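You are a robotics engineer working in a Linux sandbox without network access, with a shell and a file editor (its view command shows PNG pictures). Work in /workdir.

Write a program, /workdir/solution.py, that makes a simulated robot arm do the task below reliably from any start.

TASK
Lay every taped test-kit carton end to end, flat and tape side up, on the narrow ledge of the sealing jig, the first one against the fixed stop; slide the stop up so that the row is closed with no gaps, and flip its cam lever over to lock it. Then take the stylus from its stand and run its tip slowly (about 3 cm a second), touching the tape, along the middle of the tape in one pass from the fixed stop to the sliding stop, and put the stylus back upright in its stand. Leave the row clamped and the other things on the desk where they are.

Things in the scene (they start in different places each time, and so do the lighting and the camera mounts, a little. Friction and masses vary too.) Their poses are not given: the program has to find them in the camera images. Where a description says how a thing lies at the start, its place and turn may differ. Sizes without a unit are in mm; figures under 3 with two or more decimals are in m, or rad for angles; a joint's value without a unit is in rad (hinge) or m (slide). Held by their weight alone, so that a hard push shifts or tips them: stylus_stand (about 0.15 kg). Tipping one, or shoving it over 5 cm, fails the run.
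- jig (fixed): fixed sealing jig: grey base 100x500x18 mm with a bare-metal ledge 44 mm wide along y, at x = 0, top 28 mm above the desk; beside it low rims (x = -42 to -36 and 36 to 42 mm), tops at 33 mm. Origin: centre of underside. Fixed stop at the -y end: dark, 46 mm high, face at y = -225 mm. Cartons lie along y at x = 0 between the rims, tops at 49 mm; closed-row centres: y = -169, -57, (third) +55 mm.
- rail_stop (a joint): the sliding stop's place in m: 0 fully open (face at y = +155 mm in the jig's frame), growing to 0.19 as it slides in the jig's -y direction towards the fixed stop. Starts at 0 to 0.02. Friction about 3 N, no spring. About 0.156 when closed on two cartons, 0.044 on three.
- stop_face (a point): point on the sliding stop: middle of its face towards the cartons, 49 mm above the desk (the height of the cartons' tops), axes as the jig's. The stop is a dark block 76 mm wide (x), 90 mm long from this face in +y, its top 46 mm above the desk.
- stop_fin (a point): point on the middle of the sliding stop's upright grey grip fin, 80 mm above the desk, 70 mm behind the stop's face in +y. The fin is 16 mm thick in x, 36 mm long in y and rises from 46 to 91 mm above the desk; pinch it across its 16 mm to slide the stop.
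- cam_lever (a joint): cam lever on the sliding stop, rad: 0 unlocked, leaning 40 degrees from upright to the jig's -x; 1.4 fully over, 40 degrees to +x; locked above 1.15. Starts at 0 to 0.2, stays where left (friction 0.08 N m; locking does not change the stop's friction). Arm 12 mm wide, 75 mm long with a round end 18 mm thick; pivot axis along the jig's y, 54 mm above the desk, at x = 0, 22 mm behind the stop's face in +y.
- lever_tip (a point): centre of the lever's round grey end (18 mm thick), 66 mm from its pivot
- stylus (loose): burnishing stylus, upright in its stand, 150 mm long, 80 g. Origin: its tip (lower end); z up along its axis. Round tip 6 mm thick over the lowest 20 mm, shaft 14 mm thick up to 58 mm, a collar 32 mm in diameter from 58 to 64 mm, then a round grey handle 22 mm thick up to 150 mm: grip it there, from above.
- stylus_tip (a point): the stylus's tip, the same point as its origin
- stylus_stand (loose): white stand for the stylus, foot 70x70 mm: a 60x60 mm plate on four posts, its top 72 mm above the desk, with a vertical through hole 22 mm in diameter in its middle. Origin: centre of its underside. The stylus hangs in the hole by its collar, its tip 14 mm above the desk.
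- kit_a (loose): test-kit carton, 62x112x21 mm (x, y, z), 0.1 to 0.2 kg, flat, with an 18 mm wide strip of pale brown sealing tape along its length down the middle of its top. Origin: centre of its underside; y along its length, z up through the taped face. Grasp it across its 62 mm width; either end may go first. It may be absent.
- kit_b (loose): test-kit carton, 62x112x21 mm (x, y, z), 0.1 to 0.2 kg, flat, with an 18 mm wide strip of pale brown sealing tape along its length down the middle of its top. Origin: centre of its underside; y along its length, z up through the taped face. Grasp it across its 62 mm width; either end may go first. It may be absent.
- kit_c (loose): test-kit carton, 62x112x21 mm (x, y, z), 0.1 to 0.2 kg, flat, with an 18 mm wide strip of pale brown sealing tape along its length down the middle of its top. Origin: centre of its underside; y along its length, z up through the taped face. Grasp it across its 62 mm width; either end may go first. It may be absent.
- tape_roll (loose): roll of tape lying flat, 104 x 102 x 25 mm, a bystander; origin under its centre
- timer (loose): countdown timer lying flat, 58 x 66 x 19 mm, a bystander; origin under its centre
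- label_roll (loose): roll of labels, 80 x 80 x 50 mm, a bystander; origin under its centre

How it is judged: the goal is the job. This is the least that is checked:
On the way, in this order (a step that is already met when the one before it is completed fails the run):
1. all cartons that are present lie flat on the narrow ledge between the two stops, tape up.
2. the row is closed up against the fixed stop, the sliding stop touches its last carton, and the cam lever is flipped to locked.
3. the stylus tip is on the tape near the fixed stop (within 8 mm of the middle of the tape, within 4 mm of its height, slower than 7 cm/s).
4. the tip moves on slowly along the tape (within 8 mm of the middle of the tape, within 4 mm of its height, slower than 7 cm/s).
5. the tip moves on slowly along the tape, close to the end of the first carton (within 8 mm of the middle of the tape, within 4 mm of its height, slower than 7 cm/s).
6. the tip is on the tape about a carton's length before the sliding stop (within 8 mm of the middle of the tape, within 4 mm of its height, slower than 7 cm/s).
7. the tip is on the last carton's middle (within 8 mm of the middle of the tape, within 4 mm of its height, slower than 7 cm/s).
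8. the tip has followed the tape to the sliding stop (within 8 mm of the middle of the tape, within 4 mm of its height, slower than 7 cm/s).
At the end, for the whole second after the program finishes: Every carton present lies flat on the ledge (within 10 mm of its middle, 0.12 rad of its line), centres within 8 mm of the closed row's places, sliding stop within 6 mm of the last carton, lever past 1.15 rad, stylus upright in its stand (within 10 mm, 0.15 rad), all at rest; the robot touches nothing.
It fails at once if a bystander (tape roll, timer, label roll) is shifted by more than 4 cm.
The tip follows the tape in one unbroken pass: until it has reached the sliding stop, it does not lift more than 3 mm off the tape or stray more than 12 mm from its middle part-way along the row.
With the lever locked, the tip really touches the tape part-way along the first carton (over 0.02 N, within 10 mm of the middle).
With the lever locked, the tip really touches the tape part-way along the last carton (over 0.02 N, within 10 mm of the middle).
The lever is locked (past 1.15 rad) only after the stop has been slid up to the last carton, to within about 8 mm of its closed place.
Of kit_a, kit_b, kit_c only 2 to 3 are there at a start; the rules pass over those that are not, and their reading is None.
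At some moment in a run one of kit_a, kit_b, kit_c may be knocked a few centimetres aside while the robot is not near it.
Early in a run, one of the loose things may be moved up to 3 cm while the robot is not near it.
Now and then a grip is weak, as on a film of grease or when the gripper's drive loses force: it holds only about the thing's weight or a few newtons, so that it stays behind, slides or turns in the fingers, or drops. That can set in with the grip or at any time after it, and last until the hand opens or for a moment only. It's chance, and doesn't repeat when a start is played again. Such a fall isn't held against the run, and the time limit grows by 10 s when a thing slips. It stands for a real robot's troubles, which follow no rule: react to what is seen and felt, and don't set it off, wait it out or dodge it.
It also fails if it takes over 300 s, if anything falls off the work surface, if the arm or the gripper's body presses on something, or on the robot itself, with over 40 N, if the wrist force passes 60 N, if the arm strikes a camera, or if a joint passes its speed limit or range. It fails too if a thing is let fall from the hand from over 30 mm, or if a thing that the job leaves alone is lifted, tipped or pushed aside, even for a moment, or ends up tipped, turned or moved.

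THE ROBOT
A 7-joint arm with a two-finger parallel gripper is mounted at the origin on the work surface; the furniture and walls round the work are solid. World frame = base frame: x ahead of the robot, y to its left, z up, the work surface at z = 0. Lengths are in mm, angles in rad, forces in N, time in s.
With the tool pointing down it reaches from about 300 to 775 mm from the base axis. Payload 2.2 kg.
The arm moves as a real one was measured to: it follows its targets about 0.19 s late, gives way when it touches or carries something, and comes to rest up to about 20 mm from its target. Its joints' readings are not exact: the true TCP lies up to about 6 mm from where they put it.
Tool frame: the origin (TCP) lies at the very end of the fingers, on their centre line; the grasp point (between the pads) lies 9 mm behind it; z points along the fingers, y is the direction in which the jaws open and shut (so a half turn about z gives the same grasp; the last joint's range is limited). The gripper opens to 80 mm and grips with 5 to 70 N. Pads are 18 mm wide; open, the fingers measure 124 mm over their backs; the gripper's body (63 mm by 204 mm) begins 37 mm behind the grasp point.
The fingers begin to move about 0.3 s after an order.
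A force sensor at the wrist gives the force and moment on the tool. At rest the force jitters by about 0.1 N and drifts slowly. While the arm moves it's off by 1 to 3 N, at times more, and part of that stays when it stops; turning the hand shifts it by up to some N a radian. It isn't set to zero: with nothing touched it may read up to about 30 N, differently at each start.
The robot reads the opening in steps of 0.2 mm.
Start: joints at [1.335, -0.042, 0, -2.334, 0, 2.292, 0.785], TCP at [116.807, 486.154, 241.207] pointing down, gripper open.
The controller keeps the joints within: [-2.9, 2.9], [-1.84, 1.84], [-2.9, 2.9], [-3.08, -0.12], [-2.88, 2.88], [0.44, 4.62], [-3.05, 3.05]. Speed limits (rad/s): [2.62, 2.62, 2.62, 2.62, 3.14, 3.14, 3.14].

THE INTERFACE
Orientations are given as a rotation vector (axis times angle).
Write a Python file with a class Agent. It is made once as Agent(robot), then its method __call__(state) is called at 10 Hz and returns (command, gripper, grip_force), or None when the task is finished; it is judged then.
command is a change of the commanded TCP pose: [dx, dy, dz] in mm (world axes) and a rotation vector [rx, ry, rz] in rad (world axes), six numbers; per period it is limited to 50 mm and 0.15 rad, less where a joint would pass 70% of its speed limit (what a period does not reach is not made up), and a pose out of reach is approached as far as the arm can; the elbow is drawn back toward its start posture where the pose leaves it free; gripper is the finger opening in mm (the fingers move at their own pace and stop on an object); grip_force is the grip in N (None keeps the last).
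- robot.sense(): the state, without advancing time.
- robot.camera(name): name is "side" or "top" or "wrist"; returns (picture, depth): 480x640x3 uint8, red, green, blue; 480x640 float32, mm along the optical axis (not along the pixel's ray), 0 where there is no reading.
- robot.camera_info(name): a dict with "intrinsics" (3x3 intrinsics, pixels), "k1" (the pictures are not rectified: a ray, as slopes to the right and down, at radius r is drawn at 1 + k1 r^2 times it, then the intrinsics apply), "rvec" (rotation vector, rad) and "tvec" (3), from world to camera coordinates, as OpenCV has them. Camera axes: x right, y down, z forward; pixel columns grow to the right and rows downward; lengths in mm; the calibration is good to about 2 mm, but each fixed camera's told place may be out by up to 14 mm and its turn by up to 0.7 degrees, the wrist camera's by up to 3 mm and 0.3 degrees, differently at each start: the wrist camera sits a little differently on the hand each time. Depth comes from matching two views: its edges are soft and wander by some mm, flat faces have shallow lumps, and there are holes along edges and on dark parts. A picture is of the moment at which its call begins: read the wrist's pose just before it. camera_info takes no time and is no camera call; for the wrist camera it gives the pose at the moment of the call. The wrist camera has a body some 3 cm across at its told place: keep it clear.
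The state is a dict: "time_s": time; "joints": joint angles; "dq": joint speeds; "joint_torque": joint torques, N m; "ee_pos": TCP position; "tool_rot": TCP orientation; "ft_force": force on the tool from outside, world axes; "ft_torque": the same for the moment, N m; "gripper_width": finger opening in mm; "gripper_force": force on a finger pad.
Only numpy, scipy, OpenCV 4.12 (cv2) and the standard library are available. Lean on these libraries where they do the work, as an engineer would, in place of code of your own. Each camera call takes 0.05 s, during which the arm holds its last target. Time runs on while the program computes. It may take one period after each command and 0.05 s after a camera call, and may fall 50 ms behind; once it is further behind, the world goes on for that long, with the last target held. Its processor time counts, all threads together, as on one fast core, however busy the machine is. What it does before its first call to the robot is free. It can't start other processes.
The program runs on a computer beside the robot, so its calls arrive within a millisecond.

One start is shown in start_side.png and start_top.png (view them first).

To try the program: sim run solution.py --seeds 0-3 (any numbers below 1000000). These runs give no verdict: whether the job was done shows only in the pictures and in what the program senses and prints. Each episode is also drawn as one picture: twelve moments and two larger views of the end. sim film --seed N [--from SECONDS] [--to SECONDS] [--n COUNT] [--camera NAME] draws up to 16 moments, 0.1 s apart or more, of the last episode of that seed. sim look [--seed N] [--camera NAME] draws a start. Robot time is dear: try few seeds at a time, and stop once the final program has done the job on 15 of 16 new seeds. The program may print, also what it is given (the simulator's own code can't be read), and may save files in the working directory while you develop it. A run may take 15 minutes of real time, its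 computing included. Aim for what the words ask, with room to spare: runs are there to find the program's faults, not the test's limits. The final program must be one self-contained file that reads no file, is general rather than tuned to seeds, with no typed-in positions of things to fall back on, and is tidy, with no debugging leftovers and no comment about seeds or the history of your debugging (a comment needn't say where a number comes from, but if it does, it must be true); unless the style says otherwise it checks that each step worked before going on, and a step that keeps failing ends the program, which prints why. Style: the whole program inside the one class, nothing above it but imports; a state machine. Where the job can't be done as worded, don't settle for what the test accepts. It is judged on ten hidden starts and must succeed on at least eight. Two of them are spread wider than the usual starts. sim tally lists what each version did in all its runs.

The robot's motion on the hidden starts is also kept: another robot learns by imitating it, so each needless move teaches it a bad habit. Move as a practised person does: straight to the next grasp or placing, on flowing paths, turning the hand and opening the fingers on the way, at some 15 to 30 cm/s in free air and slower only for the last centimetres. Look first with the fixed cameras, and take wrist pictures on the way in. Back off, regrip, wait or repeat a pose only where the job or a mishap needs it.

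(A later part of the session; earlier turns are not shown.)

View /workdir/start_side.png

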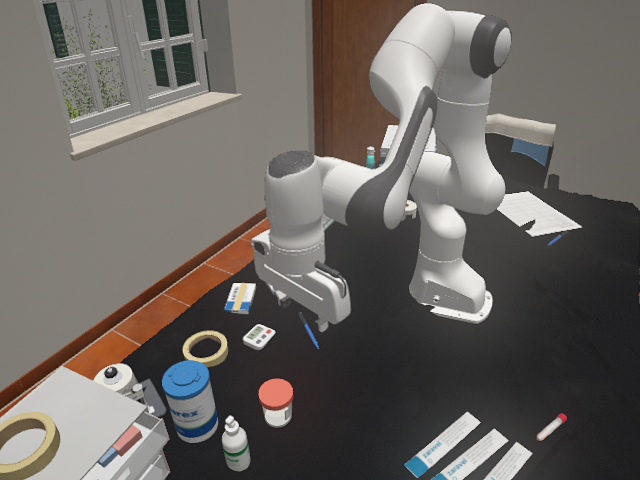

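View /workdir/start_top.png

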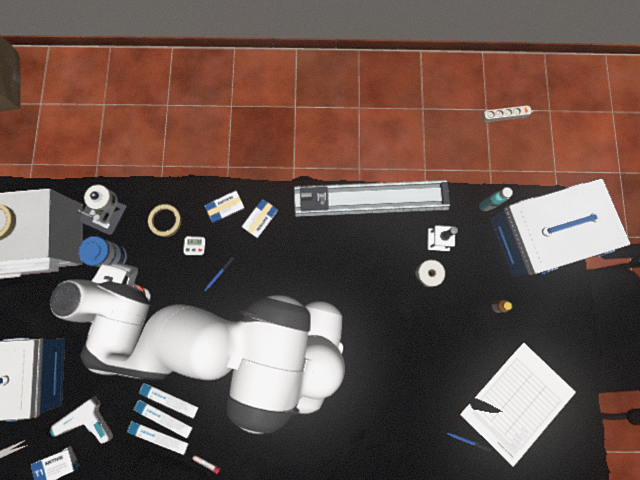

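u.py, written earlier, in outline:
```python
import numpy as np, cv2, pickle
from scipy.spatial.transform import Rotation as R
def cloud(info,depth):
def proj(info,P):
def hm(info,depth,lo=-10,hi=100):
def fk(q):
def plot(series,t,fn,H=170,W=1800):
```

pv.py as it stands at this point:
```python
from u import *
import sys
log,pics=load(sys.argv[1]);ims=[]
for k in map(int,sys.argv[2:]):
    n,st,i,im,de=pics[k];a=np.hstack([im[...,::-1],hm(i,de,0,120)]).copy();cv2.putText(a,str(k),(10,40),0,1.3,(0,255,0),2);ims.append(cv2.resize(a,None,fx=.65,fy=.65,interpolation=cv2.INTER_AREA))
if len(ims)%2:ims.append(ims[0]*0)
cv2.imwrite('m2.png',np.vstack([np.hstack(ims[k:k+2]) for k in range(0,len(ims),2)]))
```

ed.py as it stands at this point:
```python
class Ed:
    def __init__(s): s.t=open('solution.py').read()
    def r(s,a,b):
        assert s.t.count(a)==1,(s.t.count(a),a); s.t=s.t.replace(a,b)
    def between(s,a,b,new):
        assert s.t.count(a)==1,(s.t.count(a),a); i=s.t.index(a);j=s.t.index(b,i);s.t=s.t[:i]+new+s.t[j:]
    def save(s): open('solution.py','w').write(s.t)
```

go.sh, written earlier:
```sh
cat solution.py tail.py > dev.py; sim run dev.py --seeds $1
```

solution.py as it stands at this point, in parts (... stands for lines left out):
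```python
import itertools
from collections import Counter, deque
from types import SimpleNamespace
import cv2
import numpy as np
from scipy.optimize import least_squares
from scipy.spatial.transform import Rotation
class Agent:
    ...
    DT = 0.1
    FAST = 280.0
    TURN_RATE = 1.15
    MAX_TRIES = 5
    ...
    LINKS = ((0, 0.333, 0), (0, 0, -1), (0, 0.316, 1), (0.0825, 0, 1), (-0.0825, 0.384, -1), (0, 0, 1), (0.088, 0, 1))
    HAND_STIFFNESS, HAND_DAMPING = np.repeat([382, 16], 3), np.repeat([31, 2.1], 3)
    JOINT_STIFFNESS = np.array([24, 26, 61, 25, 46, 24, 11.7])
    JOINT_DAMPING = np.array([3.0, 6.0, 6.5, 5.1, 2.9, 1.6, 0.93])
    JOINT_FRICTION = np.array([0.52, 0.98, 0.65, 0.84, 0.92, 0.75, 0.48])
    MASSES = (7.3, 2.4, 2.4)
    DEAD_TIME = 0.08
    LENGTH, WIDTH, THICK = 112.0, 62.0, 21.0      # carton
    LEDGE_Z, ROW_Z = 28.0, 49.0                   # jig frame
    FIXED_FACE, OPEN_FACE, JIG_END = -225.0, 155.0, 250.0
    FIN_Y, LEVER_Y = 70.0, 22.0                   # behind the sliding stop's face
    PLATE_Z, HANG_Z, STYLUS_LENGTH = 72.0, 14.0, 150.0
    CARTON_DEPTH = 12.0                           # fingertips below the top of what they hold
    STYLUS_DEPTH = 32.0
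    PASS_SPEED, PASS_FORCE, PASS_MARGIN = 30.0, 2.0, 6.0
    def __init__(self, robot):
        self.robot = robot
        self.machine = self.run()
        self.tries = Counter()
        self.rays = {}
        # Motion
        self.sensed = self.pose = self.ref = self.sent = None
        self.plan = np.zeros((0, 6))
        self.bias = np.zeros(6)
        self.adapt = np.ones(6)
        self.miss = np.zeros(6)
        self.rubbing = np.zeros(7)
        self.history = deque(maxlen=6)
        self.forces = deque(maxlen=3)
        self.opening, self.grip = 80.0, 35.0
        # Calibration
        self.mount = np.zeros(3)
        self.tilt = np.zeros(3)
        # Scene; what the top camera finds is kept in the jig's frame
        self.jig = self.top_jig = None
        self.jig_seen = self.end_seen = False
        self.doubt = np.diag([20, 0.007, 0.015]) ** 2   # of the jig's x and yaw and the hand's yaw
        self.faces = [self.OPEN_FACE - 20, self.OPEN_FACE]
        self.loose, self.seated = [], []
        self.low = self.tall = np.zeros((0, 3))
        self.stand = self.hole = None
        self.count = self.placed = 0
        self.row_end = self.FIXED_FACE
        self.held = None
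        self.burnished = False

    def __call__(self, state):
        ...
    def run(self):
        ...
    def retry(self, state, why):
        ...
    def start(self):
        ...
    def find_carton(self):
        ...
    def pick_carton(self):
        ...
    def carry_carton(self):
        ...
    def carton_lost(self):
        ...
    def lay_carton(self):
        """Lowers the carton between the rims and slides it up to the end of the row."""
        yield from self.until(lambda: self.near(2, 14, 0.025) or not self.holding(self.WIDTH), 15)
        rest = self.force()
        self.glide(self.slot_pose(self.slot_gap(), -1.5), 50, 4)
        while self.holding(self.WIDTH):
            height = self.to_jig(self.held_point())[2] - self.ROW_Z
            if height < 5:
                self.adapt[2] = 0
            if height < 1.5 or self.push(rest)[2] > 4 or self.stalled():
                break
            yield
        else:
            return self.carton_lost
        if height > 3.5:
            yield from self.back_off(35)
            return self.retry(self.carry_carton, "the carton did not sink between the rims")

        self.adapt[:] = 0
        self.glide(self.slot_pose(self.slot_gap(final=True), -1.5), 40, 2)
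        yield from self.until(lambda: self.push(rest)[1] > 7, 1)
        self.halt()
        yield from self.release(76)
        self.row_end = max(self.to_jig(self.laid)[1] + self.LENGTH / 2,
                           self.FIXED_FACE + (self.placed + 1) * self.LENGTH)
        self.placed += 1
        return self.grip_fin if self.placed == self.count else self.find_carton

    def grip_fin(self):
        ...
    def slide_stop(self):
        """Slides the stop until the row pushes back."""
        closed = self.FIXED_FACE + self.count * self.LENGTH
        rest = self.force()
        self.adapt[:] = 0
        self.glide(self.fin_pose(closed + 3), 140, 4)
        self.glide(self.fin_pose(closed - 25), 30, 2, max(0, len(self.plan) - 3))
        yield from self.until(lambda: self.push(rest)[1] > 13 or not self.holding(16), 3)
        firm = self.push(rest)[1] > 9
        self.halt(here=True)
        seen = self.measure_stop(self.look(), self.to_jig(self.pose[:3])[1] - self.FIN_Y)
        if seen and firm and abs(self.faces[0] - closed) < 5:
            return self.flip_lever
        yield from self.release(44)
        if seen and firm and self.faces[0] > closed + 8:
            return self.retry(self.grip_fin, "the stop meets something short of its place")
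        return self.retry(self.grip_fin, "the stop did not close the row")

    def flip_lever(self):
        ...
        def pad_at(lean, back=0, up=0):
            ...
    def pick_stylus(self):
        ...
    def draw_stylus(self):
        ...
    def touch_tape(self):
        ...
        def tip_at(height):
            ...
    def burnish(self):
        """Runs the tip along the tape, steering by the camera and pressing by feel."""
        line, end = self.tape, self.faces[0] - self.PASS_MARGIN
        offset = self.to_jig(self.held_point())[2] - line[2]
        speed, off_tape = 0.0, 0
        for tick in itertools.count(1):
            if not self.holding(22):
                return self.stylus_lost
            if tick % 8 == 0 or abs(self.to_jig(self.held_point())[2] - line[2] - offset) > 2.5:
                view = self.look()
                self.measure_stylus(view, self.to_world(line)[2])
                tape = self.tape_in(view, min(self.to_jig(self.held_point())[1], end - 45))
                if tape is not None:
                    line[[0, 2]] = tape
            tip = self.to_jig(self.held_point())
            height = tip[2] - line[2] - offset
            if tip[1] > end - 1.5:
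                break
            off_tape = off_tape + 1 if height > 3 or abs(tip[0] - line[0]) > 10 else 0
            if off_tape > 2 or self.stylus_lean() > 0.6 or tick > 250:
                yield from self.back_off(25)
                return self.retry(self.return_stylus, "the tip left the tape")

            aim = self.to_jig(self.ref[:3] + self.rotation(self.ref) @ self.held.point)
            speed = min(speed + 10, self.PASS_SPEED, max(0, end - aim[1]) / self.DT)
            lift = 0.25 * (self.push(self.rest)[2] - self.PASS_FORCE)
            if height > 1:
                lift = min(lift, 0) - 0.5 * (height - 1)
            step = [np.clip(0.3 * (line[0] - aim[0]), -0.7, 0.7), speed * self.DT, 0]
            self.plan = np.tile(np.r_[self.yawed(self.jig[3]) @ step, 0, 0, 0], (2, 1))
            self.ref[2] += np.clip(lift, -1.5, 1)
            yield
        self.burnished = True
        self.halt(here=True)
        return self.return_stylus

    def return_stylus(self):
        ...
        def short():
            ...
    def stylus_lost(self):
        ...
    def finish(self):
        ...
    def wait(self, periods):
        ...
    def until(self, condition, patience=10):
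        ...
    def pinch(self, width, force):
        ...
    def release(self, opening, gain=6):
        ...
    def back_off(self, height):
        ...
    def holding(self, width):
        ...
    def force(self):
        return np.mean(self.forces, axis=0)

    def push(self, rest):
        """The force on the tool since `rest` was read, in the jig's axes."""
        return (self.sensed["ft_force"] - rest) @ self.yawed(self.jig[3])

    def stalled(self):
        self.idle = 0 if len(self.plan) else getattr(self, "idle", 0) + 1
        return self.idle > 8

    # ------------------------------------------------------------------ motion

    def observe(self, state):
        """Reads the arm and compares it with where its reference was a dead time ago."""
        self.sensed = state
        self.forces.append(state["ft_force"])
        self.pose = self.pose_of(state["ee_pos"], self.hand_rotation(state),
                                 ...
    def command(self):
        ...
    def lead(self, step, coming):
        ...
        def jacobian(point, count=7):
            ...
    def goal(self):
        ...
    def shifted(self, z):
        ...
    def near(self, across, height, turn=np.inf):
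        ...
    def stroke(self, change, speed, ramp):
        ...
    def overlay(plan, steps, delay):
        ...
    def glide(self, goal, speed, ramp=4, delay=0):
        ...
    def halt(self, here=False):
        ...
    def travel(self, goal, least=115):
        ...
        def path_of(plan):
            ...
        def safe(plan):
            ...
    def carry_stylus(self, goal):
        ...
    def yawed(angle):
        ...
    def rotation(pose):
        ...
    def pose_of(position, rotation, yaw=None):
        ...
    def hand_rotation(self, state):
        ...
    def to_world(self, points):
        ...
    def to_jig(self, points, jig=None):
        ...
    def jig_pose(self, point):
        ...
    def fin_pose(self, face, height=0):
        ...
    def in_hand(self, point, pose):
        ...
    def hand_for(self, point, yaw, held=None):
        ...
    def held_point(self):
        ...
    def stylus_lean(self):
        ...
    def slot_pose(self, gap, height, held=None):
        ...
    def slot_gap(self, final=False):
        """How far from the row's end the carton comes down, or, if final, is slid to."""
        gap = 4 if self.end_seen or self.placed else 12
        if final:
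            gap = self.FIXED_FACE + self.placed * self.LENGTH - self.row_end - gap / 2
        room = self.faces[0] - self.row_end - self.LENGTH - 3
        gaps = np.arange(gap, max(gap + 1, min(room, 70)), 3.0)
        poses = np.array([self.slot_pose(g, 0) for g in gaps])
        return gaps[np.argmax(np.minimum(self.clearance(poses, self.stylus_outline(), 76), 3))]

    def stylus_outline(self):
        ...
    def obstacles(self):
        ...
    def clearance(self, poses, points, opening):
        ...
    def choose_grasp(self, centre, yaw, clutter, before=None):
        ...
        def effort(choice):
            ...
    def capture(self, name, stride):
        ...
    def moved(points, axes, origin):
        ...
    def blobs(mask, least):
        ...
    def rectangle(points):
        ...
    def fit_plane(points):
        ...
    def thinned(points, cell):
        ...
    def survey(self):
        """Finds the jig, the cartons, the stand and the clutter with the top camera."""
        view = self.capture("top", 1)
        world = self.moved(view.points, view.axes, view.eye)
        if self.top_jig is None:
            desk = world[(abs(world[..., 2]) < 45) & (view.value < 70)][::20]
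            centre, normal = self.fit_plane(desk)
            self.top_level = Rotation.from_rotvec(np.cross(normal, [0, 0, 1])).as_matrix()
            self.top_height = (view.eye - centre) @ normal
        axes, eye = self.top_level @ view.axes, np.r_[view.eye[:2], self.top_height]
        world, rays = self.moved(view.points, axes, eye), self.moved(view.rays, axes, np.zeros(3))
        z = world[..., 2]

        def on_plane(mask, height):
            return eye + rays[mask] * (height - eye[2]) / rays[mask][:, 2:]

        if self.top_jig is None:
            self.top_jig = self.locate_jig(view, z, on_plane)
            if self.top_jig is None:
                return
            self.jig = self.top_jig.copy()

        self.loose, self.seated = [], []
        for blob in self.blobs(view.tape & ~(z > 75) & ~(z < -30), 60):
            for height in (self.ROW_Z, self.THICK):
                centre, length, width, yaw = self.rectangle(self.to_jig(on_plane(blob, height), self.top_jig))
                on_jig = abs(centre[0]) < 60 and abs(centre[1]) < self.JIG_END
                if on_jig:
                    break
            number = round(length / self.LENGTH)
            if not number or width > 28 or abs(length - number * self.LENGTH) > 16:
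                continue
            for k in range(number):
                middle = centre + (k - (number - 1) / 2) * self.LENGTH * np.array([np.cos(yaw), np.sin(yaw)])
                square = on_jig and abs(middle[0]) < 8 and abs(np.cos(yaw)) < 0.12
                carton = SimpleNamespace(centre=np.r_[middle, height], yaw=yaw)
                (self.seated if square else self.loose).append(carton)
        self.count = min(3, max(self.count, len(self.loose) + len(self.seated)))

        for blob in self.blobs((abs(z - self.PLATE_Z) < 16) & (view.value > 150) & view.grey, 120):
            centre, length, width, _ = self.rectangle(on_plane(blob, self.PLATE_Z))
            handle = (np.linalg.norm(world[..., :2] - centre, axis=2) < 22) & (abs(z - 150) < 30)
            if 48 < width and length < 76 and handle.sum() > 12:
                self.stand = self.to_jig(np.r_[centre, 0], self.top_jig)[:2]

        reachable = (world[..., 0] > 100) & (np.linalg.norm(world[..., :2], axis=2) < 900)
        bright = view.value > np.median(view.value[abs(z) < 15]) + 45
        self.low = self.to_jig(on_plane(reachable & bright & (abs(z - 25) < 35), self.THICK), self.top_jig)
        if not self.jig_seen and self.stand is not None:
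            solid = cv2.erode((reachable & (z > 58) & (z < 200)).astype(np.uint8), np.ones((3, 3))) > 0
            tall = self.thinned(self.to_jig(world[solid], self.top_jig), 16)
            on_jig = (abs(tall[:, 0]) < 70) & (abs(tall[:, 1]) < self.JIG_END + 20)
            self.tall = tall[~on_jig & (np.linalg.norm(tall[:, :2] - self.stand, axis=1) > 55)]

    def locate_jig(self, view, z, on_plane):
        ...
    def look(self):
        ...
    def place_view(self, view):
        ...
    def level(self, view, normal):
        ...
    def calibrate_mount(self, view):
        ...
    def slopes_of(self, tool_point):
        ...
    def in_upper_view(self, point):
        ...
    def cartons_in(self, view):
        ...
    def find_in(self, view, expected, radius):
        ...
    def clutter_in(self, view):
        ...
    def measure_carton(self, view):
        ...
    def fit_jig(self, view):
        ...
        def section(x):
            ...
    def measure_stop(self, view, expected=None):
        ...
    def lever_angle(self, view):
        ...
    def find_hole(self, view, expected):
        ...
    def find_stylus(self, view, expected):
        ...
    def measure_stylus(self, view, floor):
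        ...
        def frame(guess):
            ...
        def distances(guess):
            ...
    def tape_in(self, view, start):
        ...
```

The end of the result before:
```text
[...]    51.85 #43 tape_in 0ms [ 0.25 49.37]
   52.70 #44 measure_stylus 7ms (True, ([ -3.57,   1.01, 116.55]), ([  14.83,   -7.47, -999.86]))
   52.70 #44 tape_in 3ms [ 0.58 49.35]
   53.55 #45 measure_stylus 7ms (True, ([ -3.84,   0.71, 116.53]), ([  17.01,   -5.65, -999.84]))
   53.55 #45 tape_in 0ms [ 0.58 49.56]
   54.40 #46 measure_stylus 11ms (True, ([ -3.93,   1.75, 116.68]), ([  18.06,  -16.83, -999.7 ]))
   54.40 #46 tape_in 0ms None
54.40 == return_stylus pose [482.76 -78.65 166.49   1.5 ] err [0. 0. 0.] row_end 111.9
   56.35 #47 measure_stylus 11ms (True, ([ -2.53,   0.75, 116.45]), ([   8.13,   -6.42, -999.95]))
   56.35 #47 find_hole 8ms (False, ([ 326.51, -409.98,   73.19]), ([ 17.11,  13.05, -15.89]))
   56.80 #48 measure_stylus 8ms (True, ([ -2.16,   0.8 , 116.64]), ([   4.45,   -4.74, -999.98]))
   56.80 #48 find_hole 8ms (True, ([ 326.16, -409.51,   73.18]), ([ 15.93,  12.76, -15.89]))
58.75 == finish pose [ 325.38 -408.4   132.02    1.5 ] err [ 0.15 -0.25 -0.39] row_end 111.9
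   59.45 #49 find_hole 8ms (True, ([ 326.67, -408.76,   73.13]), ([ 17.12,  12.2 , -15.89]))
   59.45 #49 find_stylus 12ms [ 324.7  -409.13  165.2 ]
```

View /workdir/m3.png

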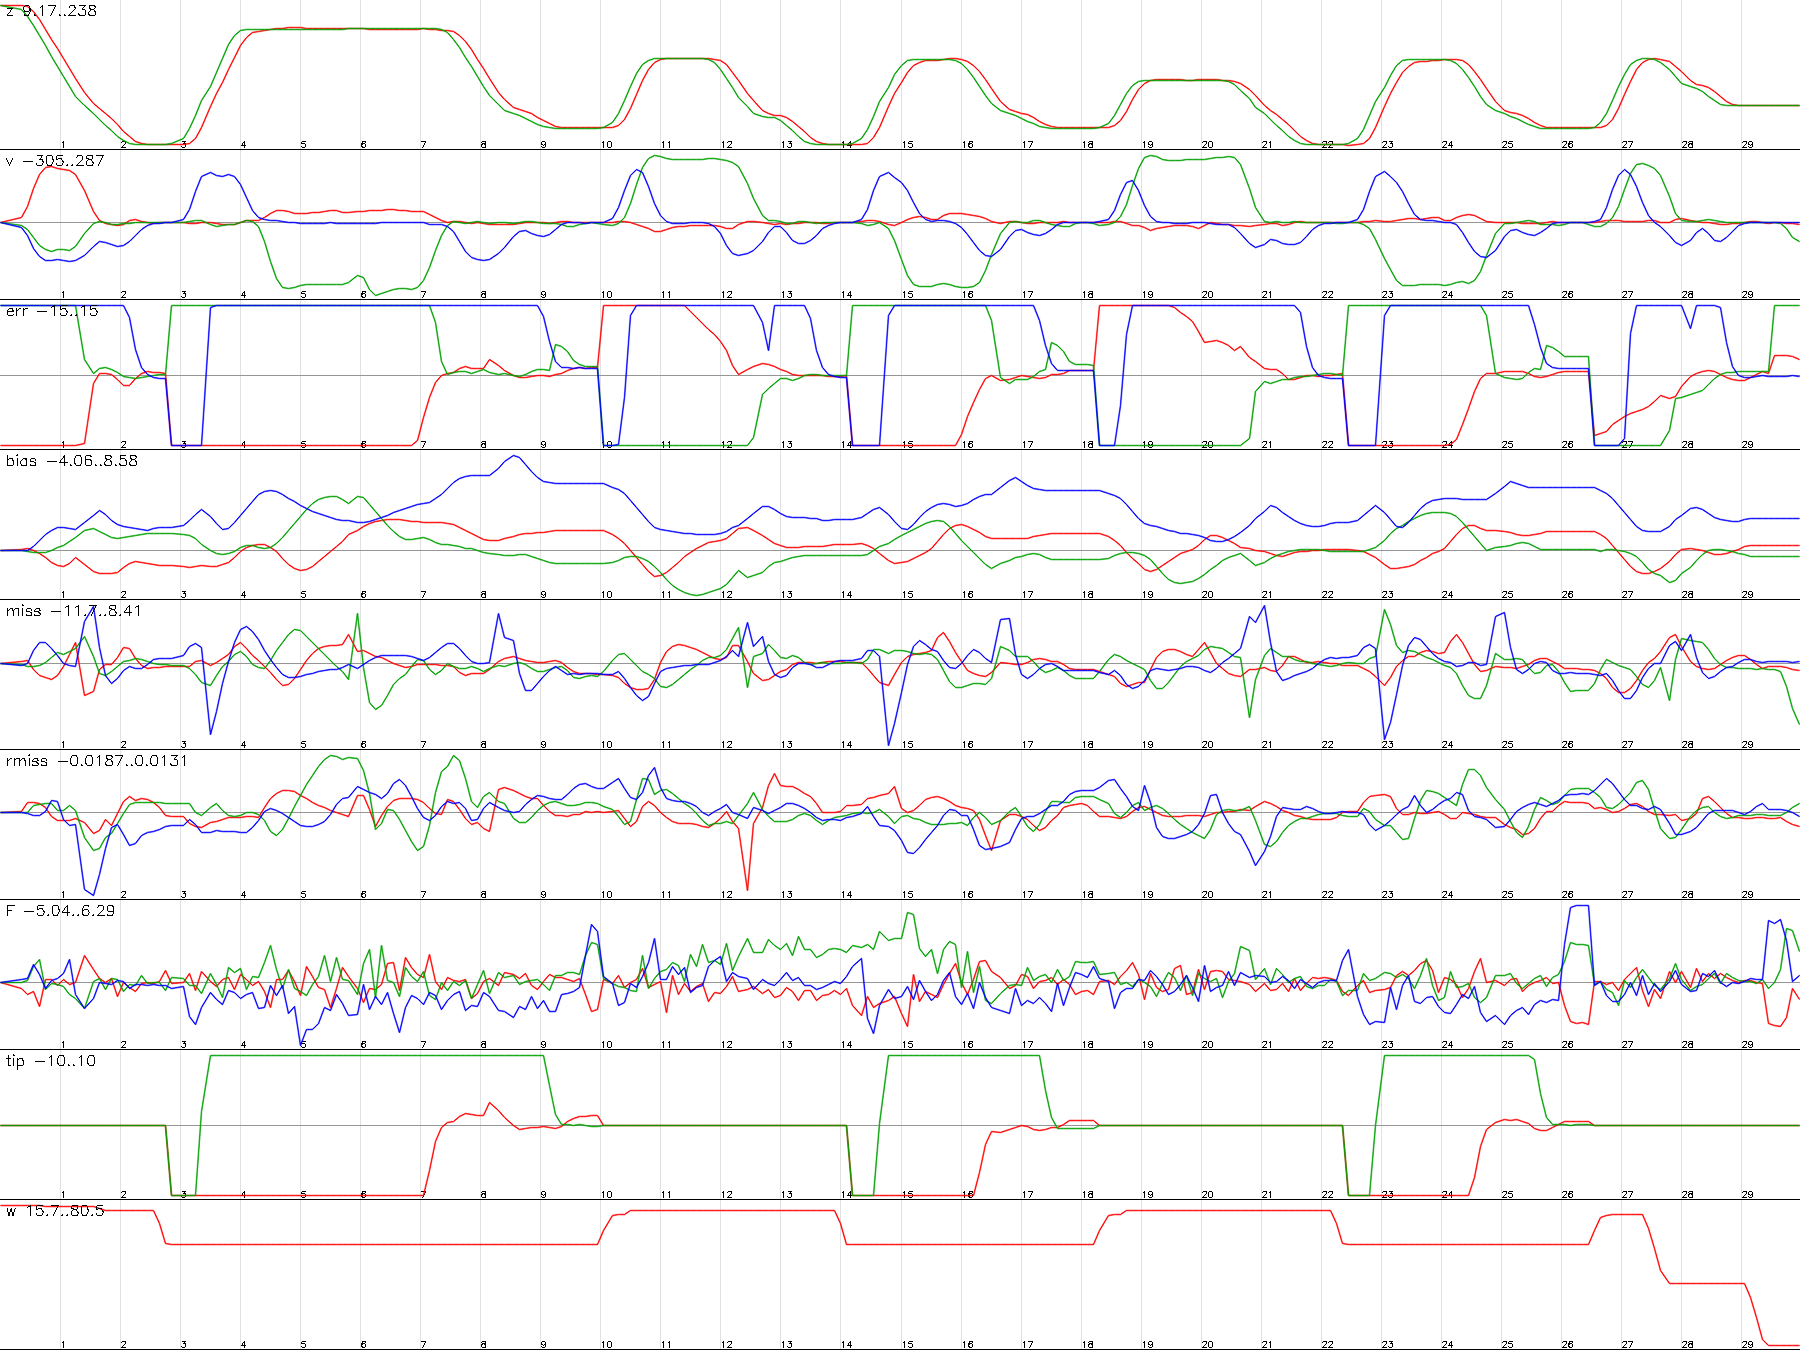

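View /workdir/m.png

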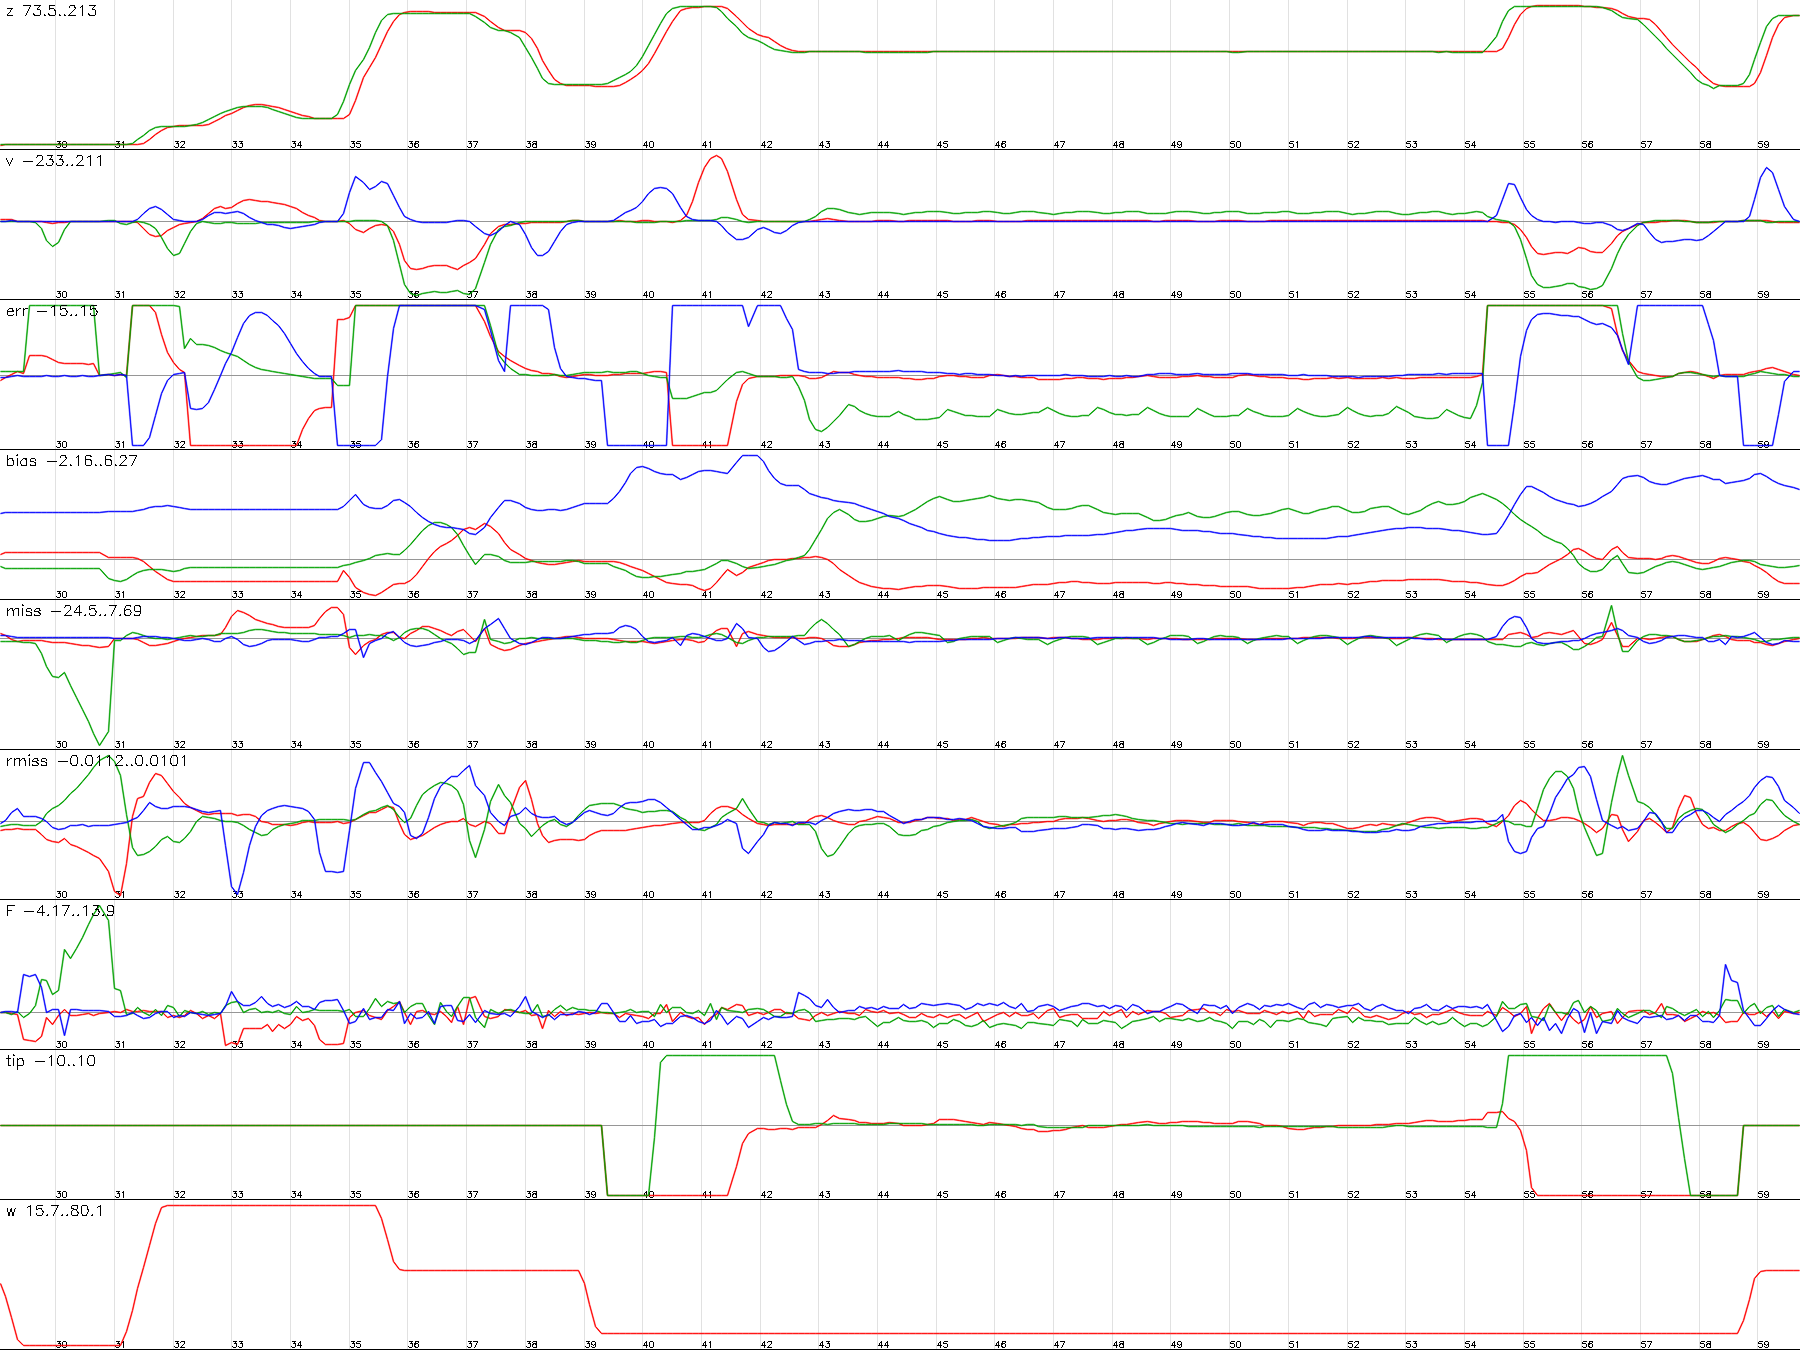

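```bash
cd /workdir; cat > rp.py <<'E'
from u import *
from solution import Agent
class Fake:
    def sense(s): return s.p[1]
    def camera_info(s,n): return s.p[2]
    def camera(s,n): return s.p[3:]
def agent(key):
    log,pics=load(key);f=Fake();a=Agent(f)
    def at(k):
        f.p=pics[k];a.sensed=f.p[1];return a
    a.calibrate_mount(at(1).look());return a,at,pics,log
E
cat > a6.py <<'E'
from rp import *
for key,jig,ks in (('74996',[473.4,-190.6,1.3,-.0718],(6,10,11,23,24,26,28,31,32,46)),('first',[478.3,-152.8,1.5,.066],(6,19,20,24,27,28))):
    a,at,pics,log=agent(key);a.jig=np.array(jig);a.tilt=np.array([.014,.011,-.016])
    for k in ks:
        v=at(k).look();st=v.state;ok=np.isfinite(v.world[...,2]);x,y,z=a.to_jig(v.world[ok]).T;tp=v.tape[ok];val=v.value[ok]
        vel=fk(st['joints'])[2][:3]@st['dq'];o=''
        m=(abs(x)<20)&(abs(z-28)<2)&(y>200)&(val>70)
        if m.sum()>30:o+=' end %.1f'%np.sort(y[m])[-12]
        m=(abs(x)<6)&(abs(z-90)<4)
        if m.sum()>30:o+=' face %.1f'%(np.percentile(y[m],99)-87.5)
        m=tp&(abs(x)<12)&(abs(z-49.5)<2)
        if m.sum()>30:o+=' tape %.1f %.1f'%(np.sort(y[m])[5],np.sort(y[m])[-5])
        print(k,a.to_jig(st['ee_pos']),vel,o)
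E
python3 a6.py; python3 pv.py 74996 6 22 25 26 27 31 46 48
```

View /workdir/m2.png

```text
6 [-98.975 217.539 197.877] [  40.466 -255.257    2.833]  end 248.0
10 [-64.42  291.895 113.224] [   1.106  249.563 -136.156]  end 249.9
11 [-65.955 337.759  80.332] [  10.178  103.855 -117.926] 
23 [ -1.743 173.86  148.383] [  6.863 211.605  -1.749]  end 247.5 face 138.7 tape 7.9 111.9
24 [ -2.179 207.53  127.441] [  21.668    5.804 -104.163]  end 249.0 face 139.6 tape 67.7 112.8
26 [ 72.542 135.059 116.842] [-32.225   4.848 165.236]  end 248.0 face 112.7 tape 10.2 111.5
28 [-123.656 -216.72   195.655] [-33.934 -67.96  -46.545]  tape -226.1 -89.8
31 [ -23.19  -216.715  208.531] [171.89    8.749 -34.854]  tape -227.0 -86.1
32 [  -1.221 -213.914  188.729] [  4.638  -6.669 -52.058]  tape -227.1 -87.6
46 [  1.306 112.332 165.186] [ 0.709 18.586 -0.665]  end 237.9 face 111.4 tape -71.5 111.5
6 [-56.906 176.508 151.982] [  31.693 -258.386   -9.488]  end 249.6
19 [-16.009 190.507 151.286] [-27.158 195.658 -15.94 ]  end 249.3 face 147.9
20 [ -5.257 221.186  99.187] [36.764  9.15   0.898]  end 251.2 face 149.6
24 [-176.036 -186.647  205.28 ] [-47.173 -48.04    2.428]  tape -224.4 -61.4
27 [ -15.456 -212.36   206.076] [182.065 -22.679 -36.847]  tape -226.5 -86.1
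28 [   6.806 -219.05   177.637] [-12.348  -9.485 -18.918]  tape -225.8 -97.0
```

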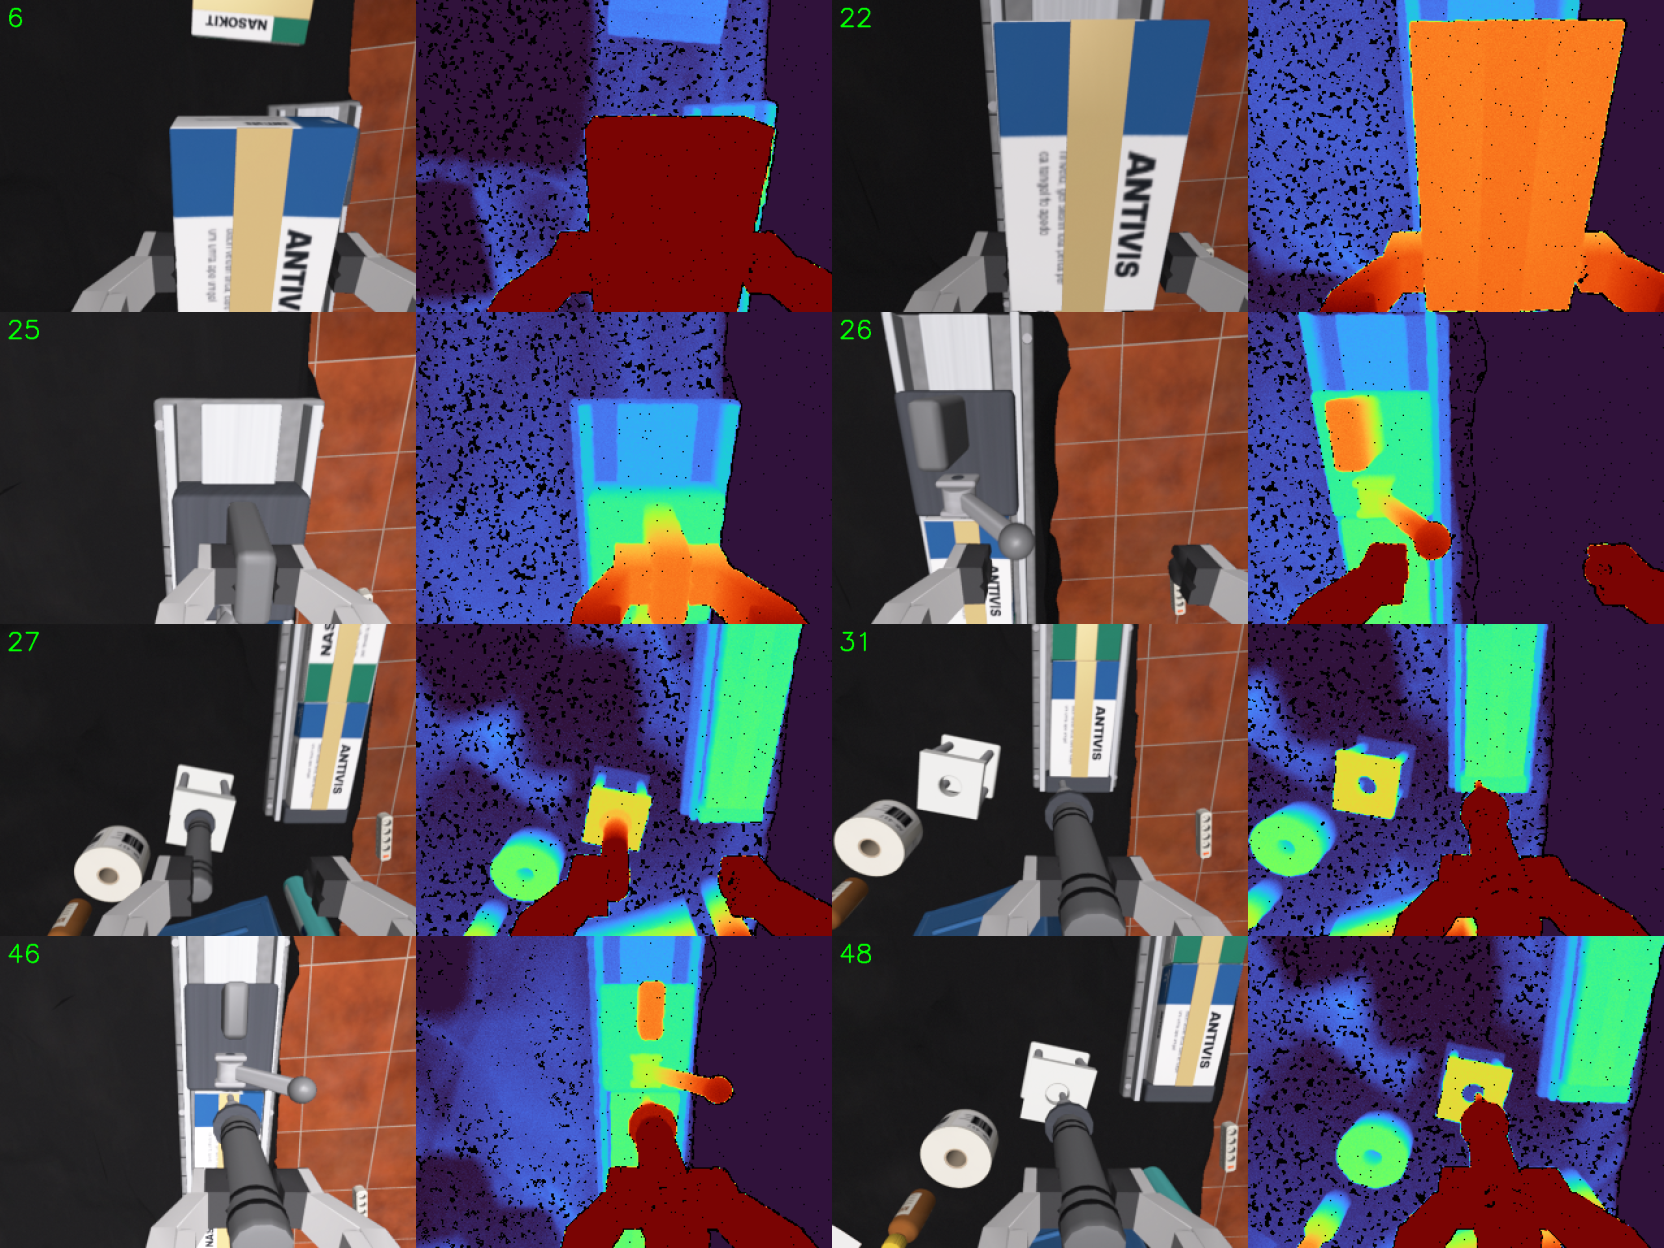

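```bash
cd /workdir; python3 - <<'E'
from ed import *
e=Ed()
e.r("if not self.jig_seen and self.stand is not None:","if self.tall is None and self.stand is not None:")
e.r("self.low = self.tall = np.zeros((0, 3))","self.low = self.tall = None")
e.r("        speed, off_tape = 0.0, 0\n","        speed, off_tape = 0.0, 0\n        self.adapt[2] = 0\n")
e.between("    def stalled(self):","    # ------------------------------------------------------------------ motion","")
e.between("        while self.holding(self.WIDTH):\n            height","        self.row_end = max(",'''
        def height():
            return self.to_jig(self.held_point())[2] - self.ROW_Z

        yield from self.until(lambda: height() < 6 or self.push(rest)[2] > 5 or not self.holding(self.WIDTH))
        self.adapt[2] = 0
        yield from self.until(lambda: height() < 3 or self.push(rest)[2] > 4, 5)
        if not self.holding(self.WIDTH):
            return self.carton_lost
        if height() > 3.5:
            yield from self.back_off(35)
            return self.retry(self.carry_carton, "the carton did not sink between the rims")

        self.adapt[:] = 0
        self.glide(self.slot_pose(self.slot_gap(final=True), -1.5), 40, 2)
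        yield from self.until(lambda: self.push(rest)[1] > 7 or len(self.plan) < 2)
        if self.push(rest)[1] > 7:
            self.halt()
        yield from self.release(78)
''')
e.r("""        if seen and firm and abs(self.faces[0] - closed) < 5:
""","""        if seen and firm and abs(self.faces[0] - closed - 2) < 4:
            self.faces = [closed]
""")
e.r("gap = 4 if self.end_seen or self.placed else 12","gap = 5 if self.end_seen or self.placed else 14")
e.save()
E
cat > ev.sh <<'E'
for k in "$@"; do echo "#### $k"; grep -v "measure_stylus\|tape_in\|find_hole\|fit_jig" d/ev_$k.txt | cut -c1-230; done
E
for s in 14 39 38 29; do sh go.sh $s; done
```

```text
seed 14: ran (58.87 s, 0.17 s of it while the program computed)
  peaks (forces smoothed over 0.04 s; joint_speed as a share of its limit): {'wrist_N': 13.46, 'joint_speed': 0.53}
  printed:
    Done: 3 cartons clamped and burnished.
    key 71793
seed 14 drawn, picture: /workdir/pics/film_6_14.png
1 run
seed 39: ran (47.12 s, 0.07 s of it while the program computed)
  peaks (forces smoothed over 0.04 s; joint_speed as a share of its limit): {'wrist_N': 13.21, 'joint_speed': 0.53}
  printed:
    Done: 2 cartons clamped and burnished.
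    key 72649
seed 39 drawn, picture: /workdir/pics/film_7_39.png
1 run
seed 38: ran (63.05 s, 0.1 s of it while the program computed)
  peaks (forces smoothed over 0.04 s; joint_speed as a share of its limit): {'wrist_N': 15.21, 'joint_speed': 0.52}
  printed:
    22.3 s: the carton slipped from the fingers; trying again.
    Done: 3 cartons clamped and burnished.
    key 69166
seed 38 drawn, picture: /workdir/pics/film_8_38.png
1 run
seed 29: ran (63.83 s, 0.07 s of it while the program computed)
  peaks (forces smoothed over 0.04 s; joint_speed as a share of its limit): {'wrist_N': 14.13, 'joint_speed': 0.55}
  printed:
    22.2 s: the carton slipped from the fingers; trying again.
    Done: 3 cartons clamped and burnished.
    key 71820
seed 29 drawn, picture: /workdir/pics/film_9_29.png
1 run
```

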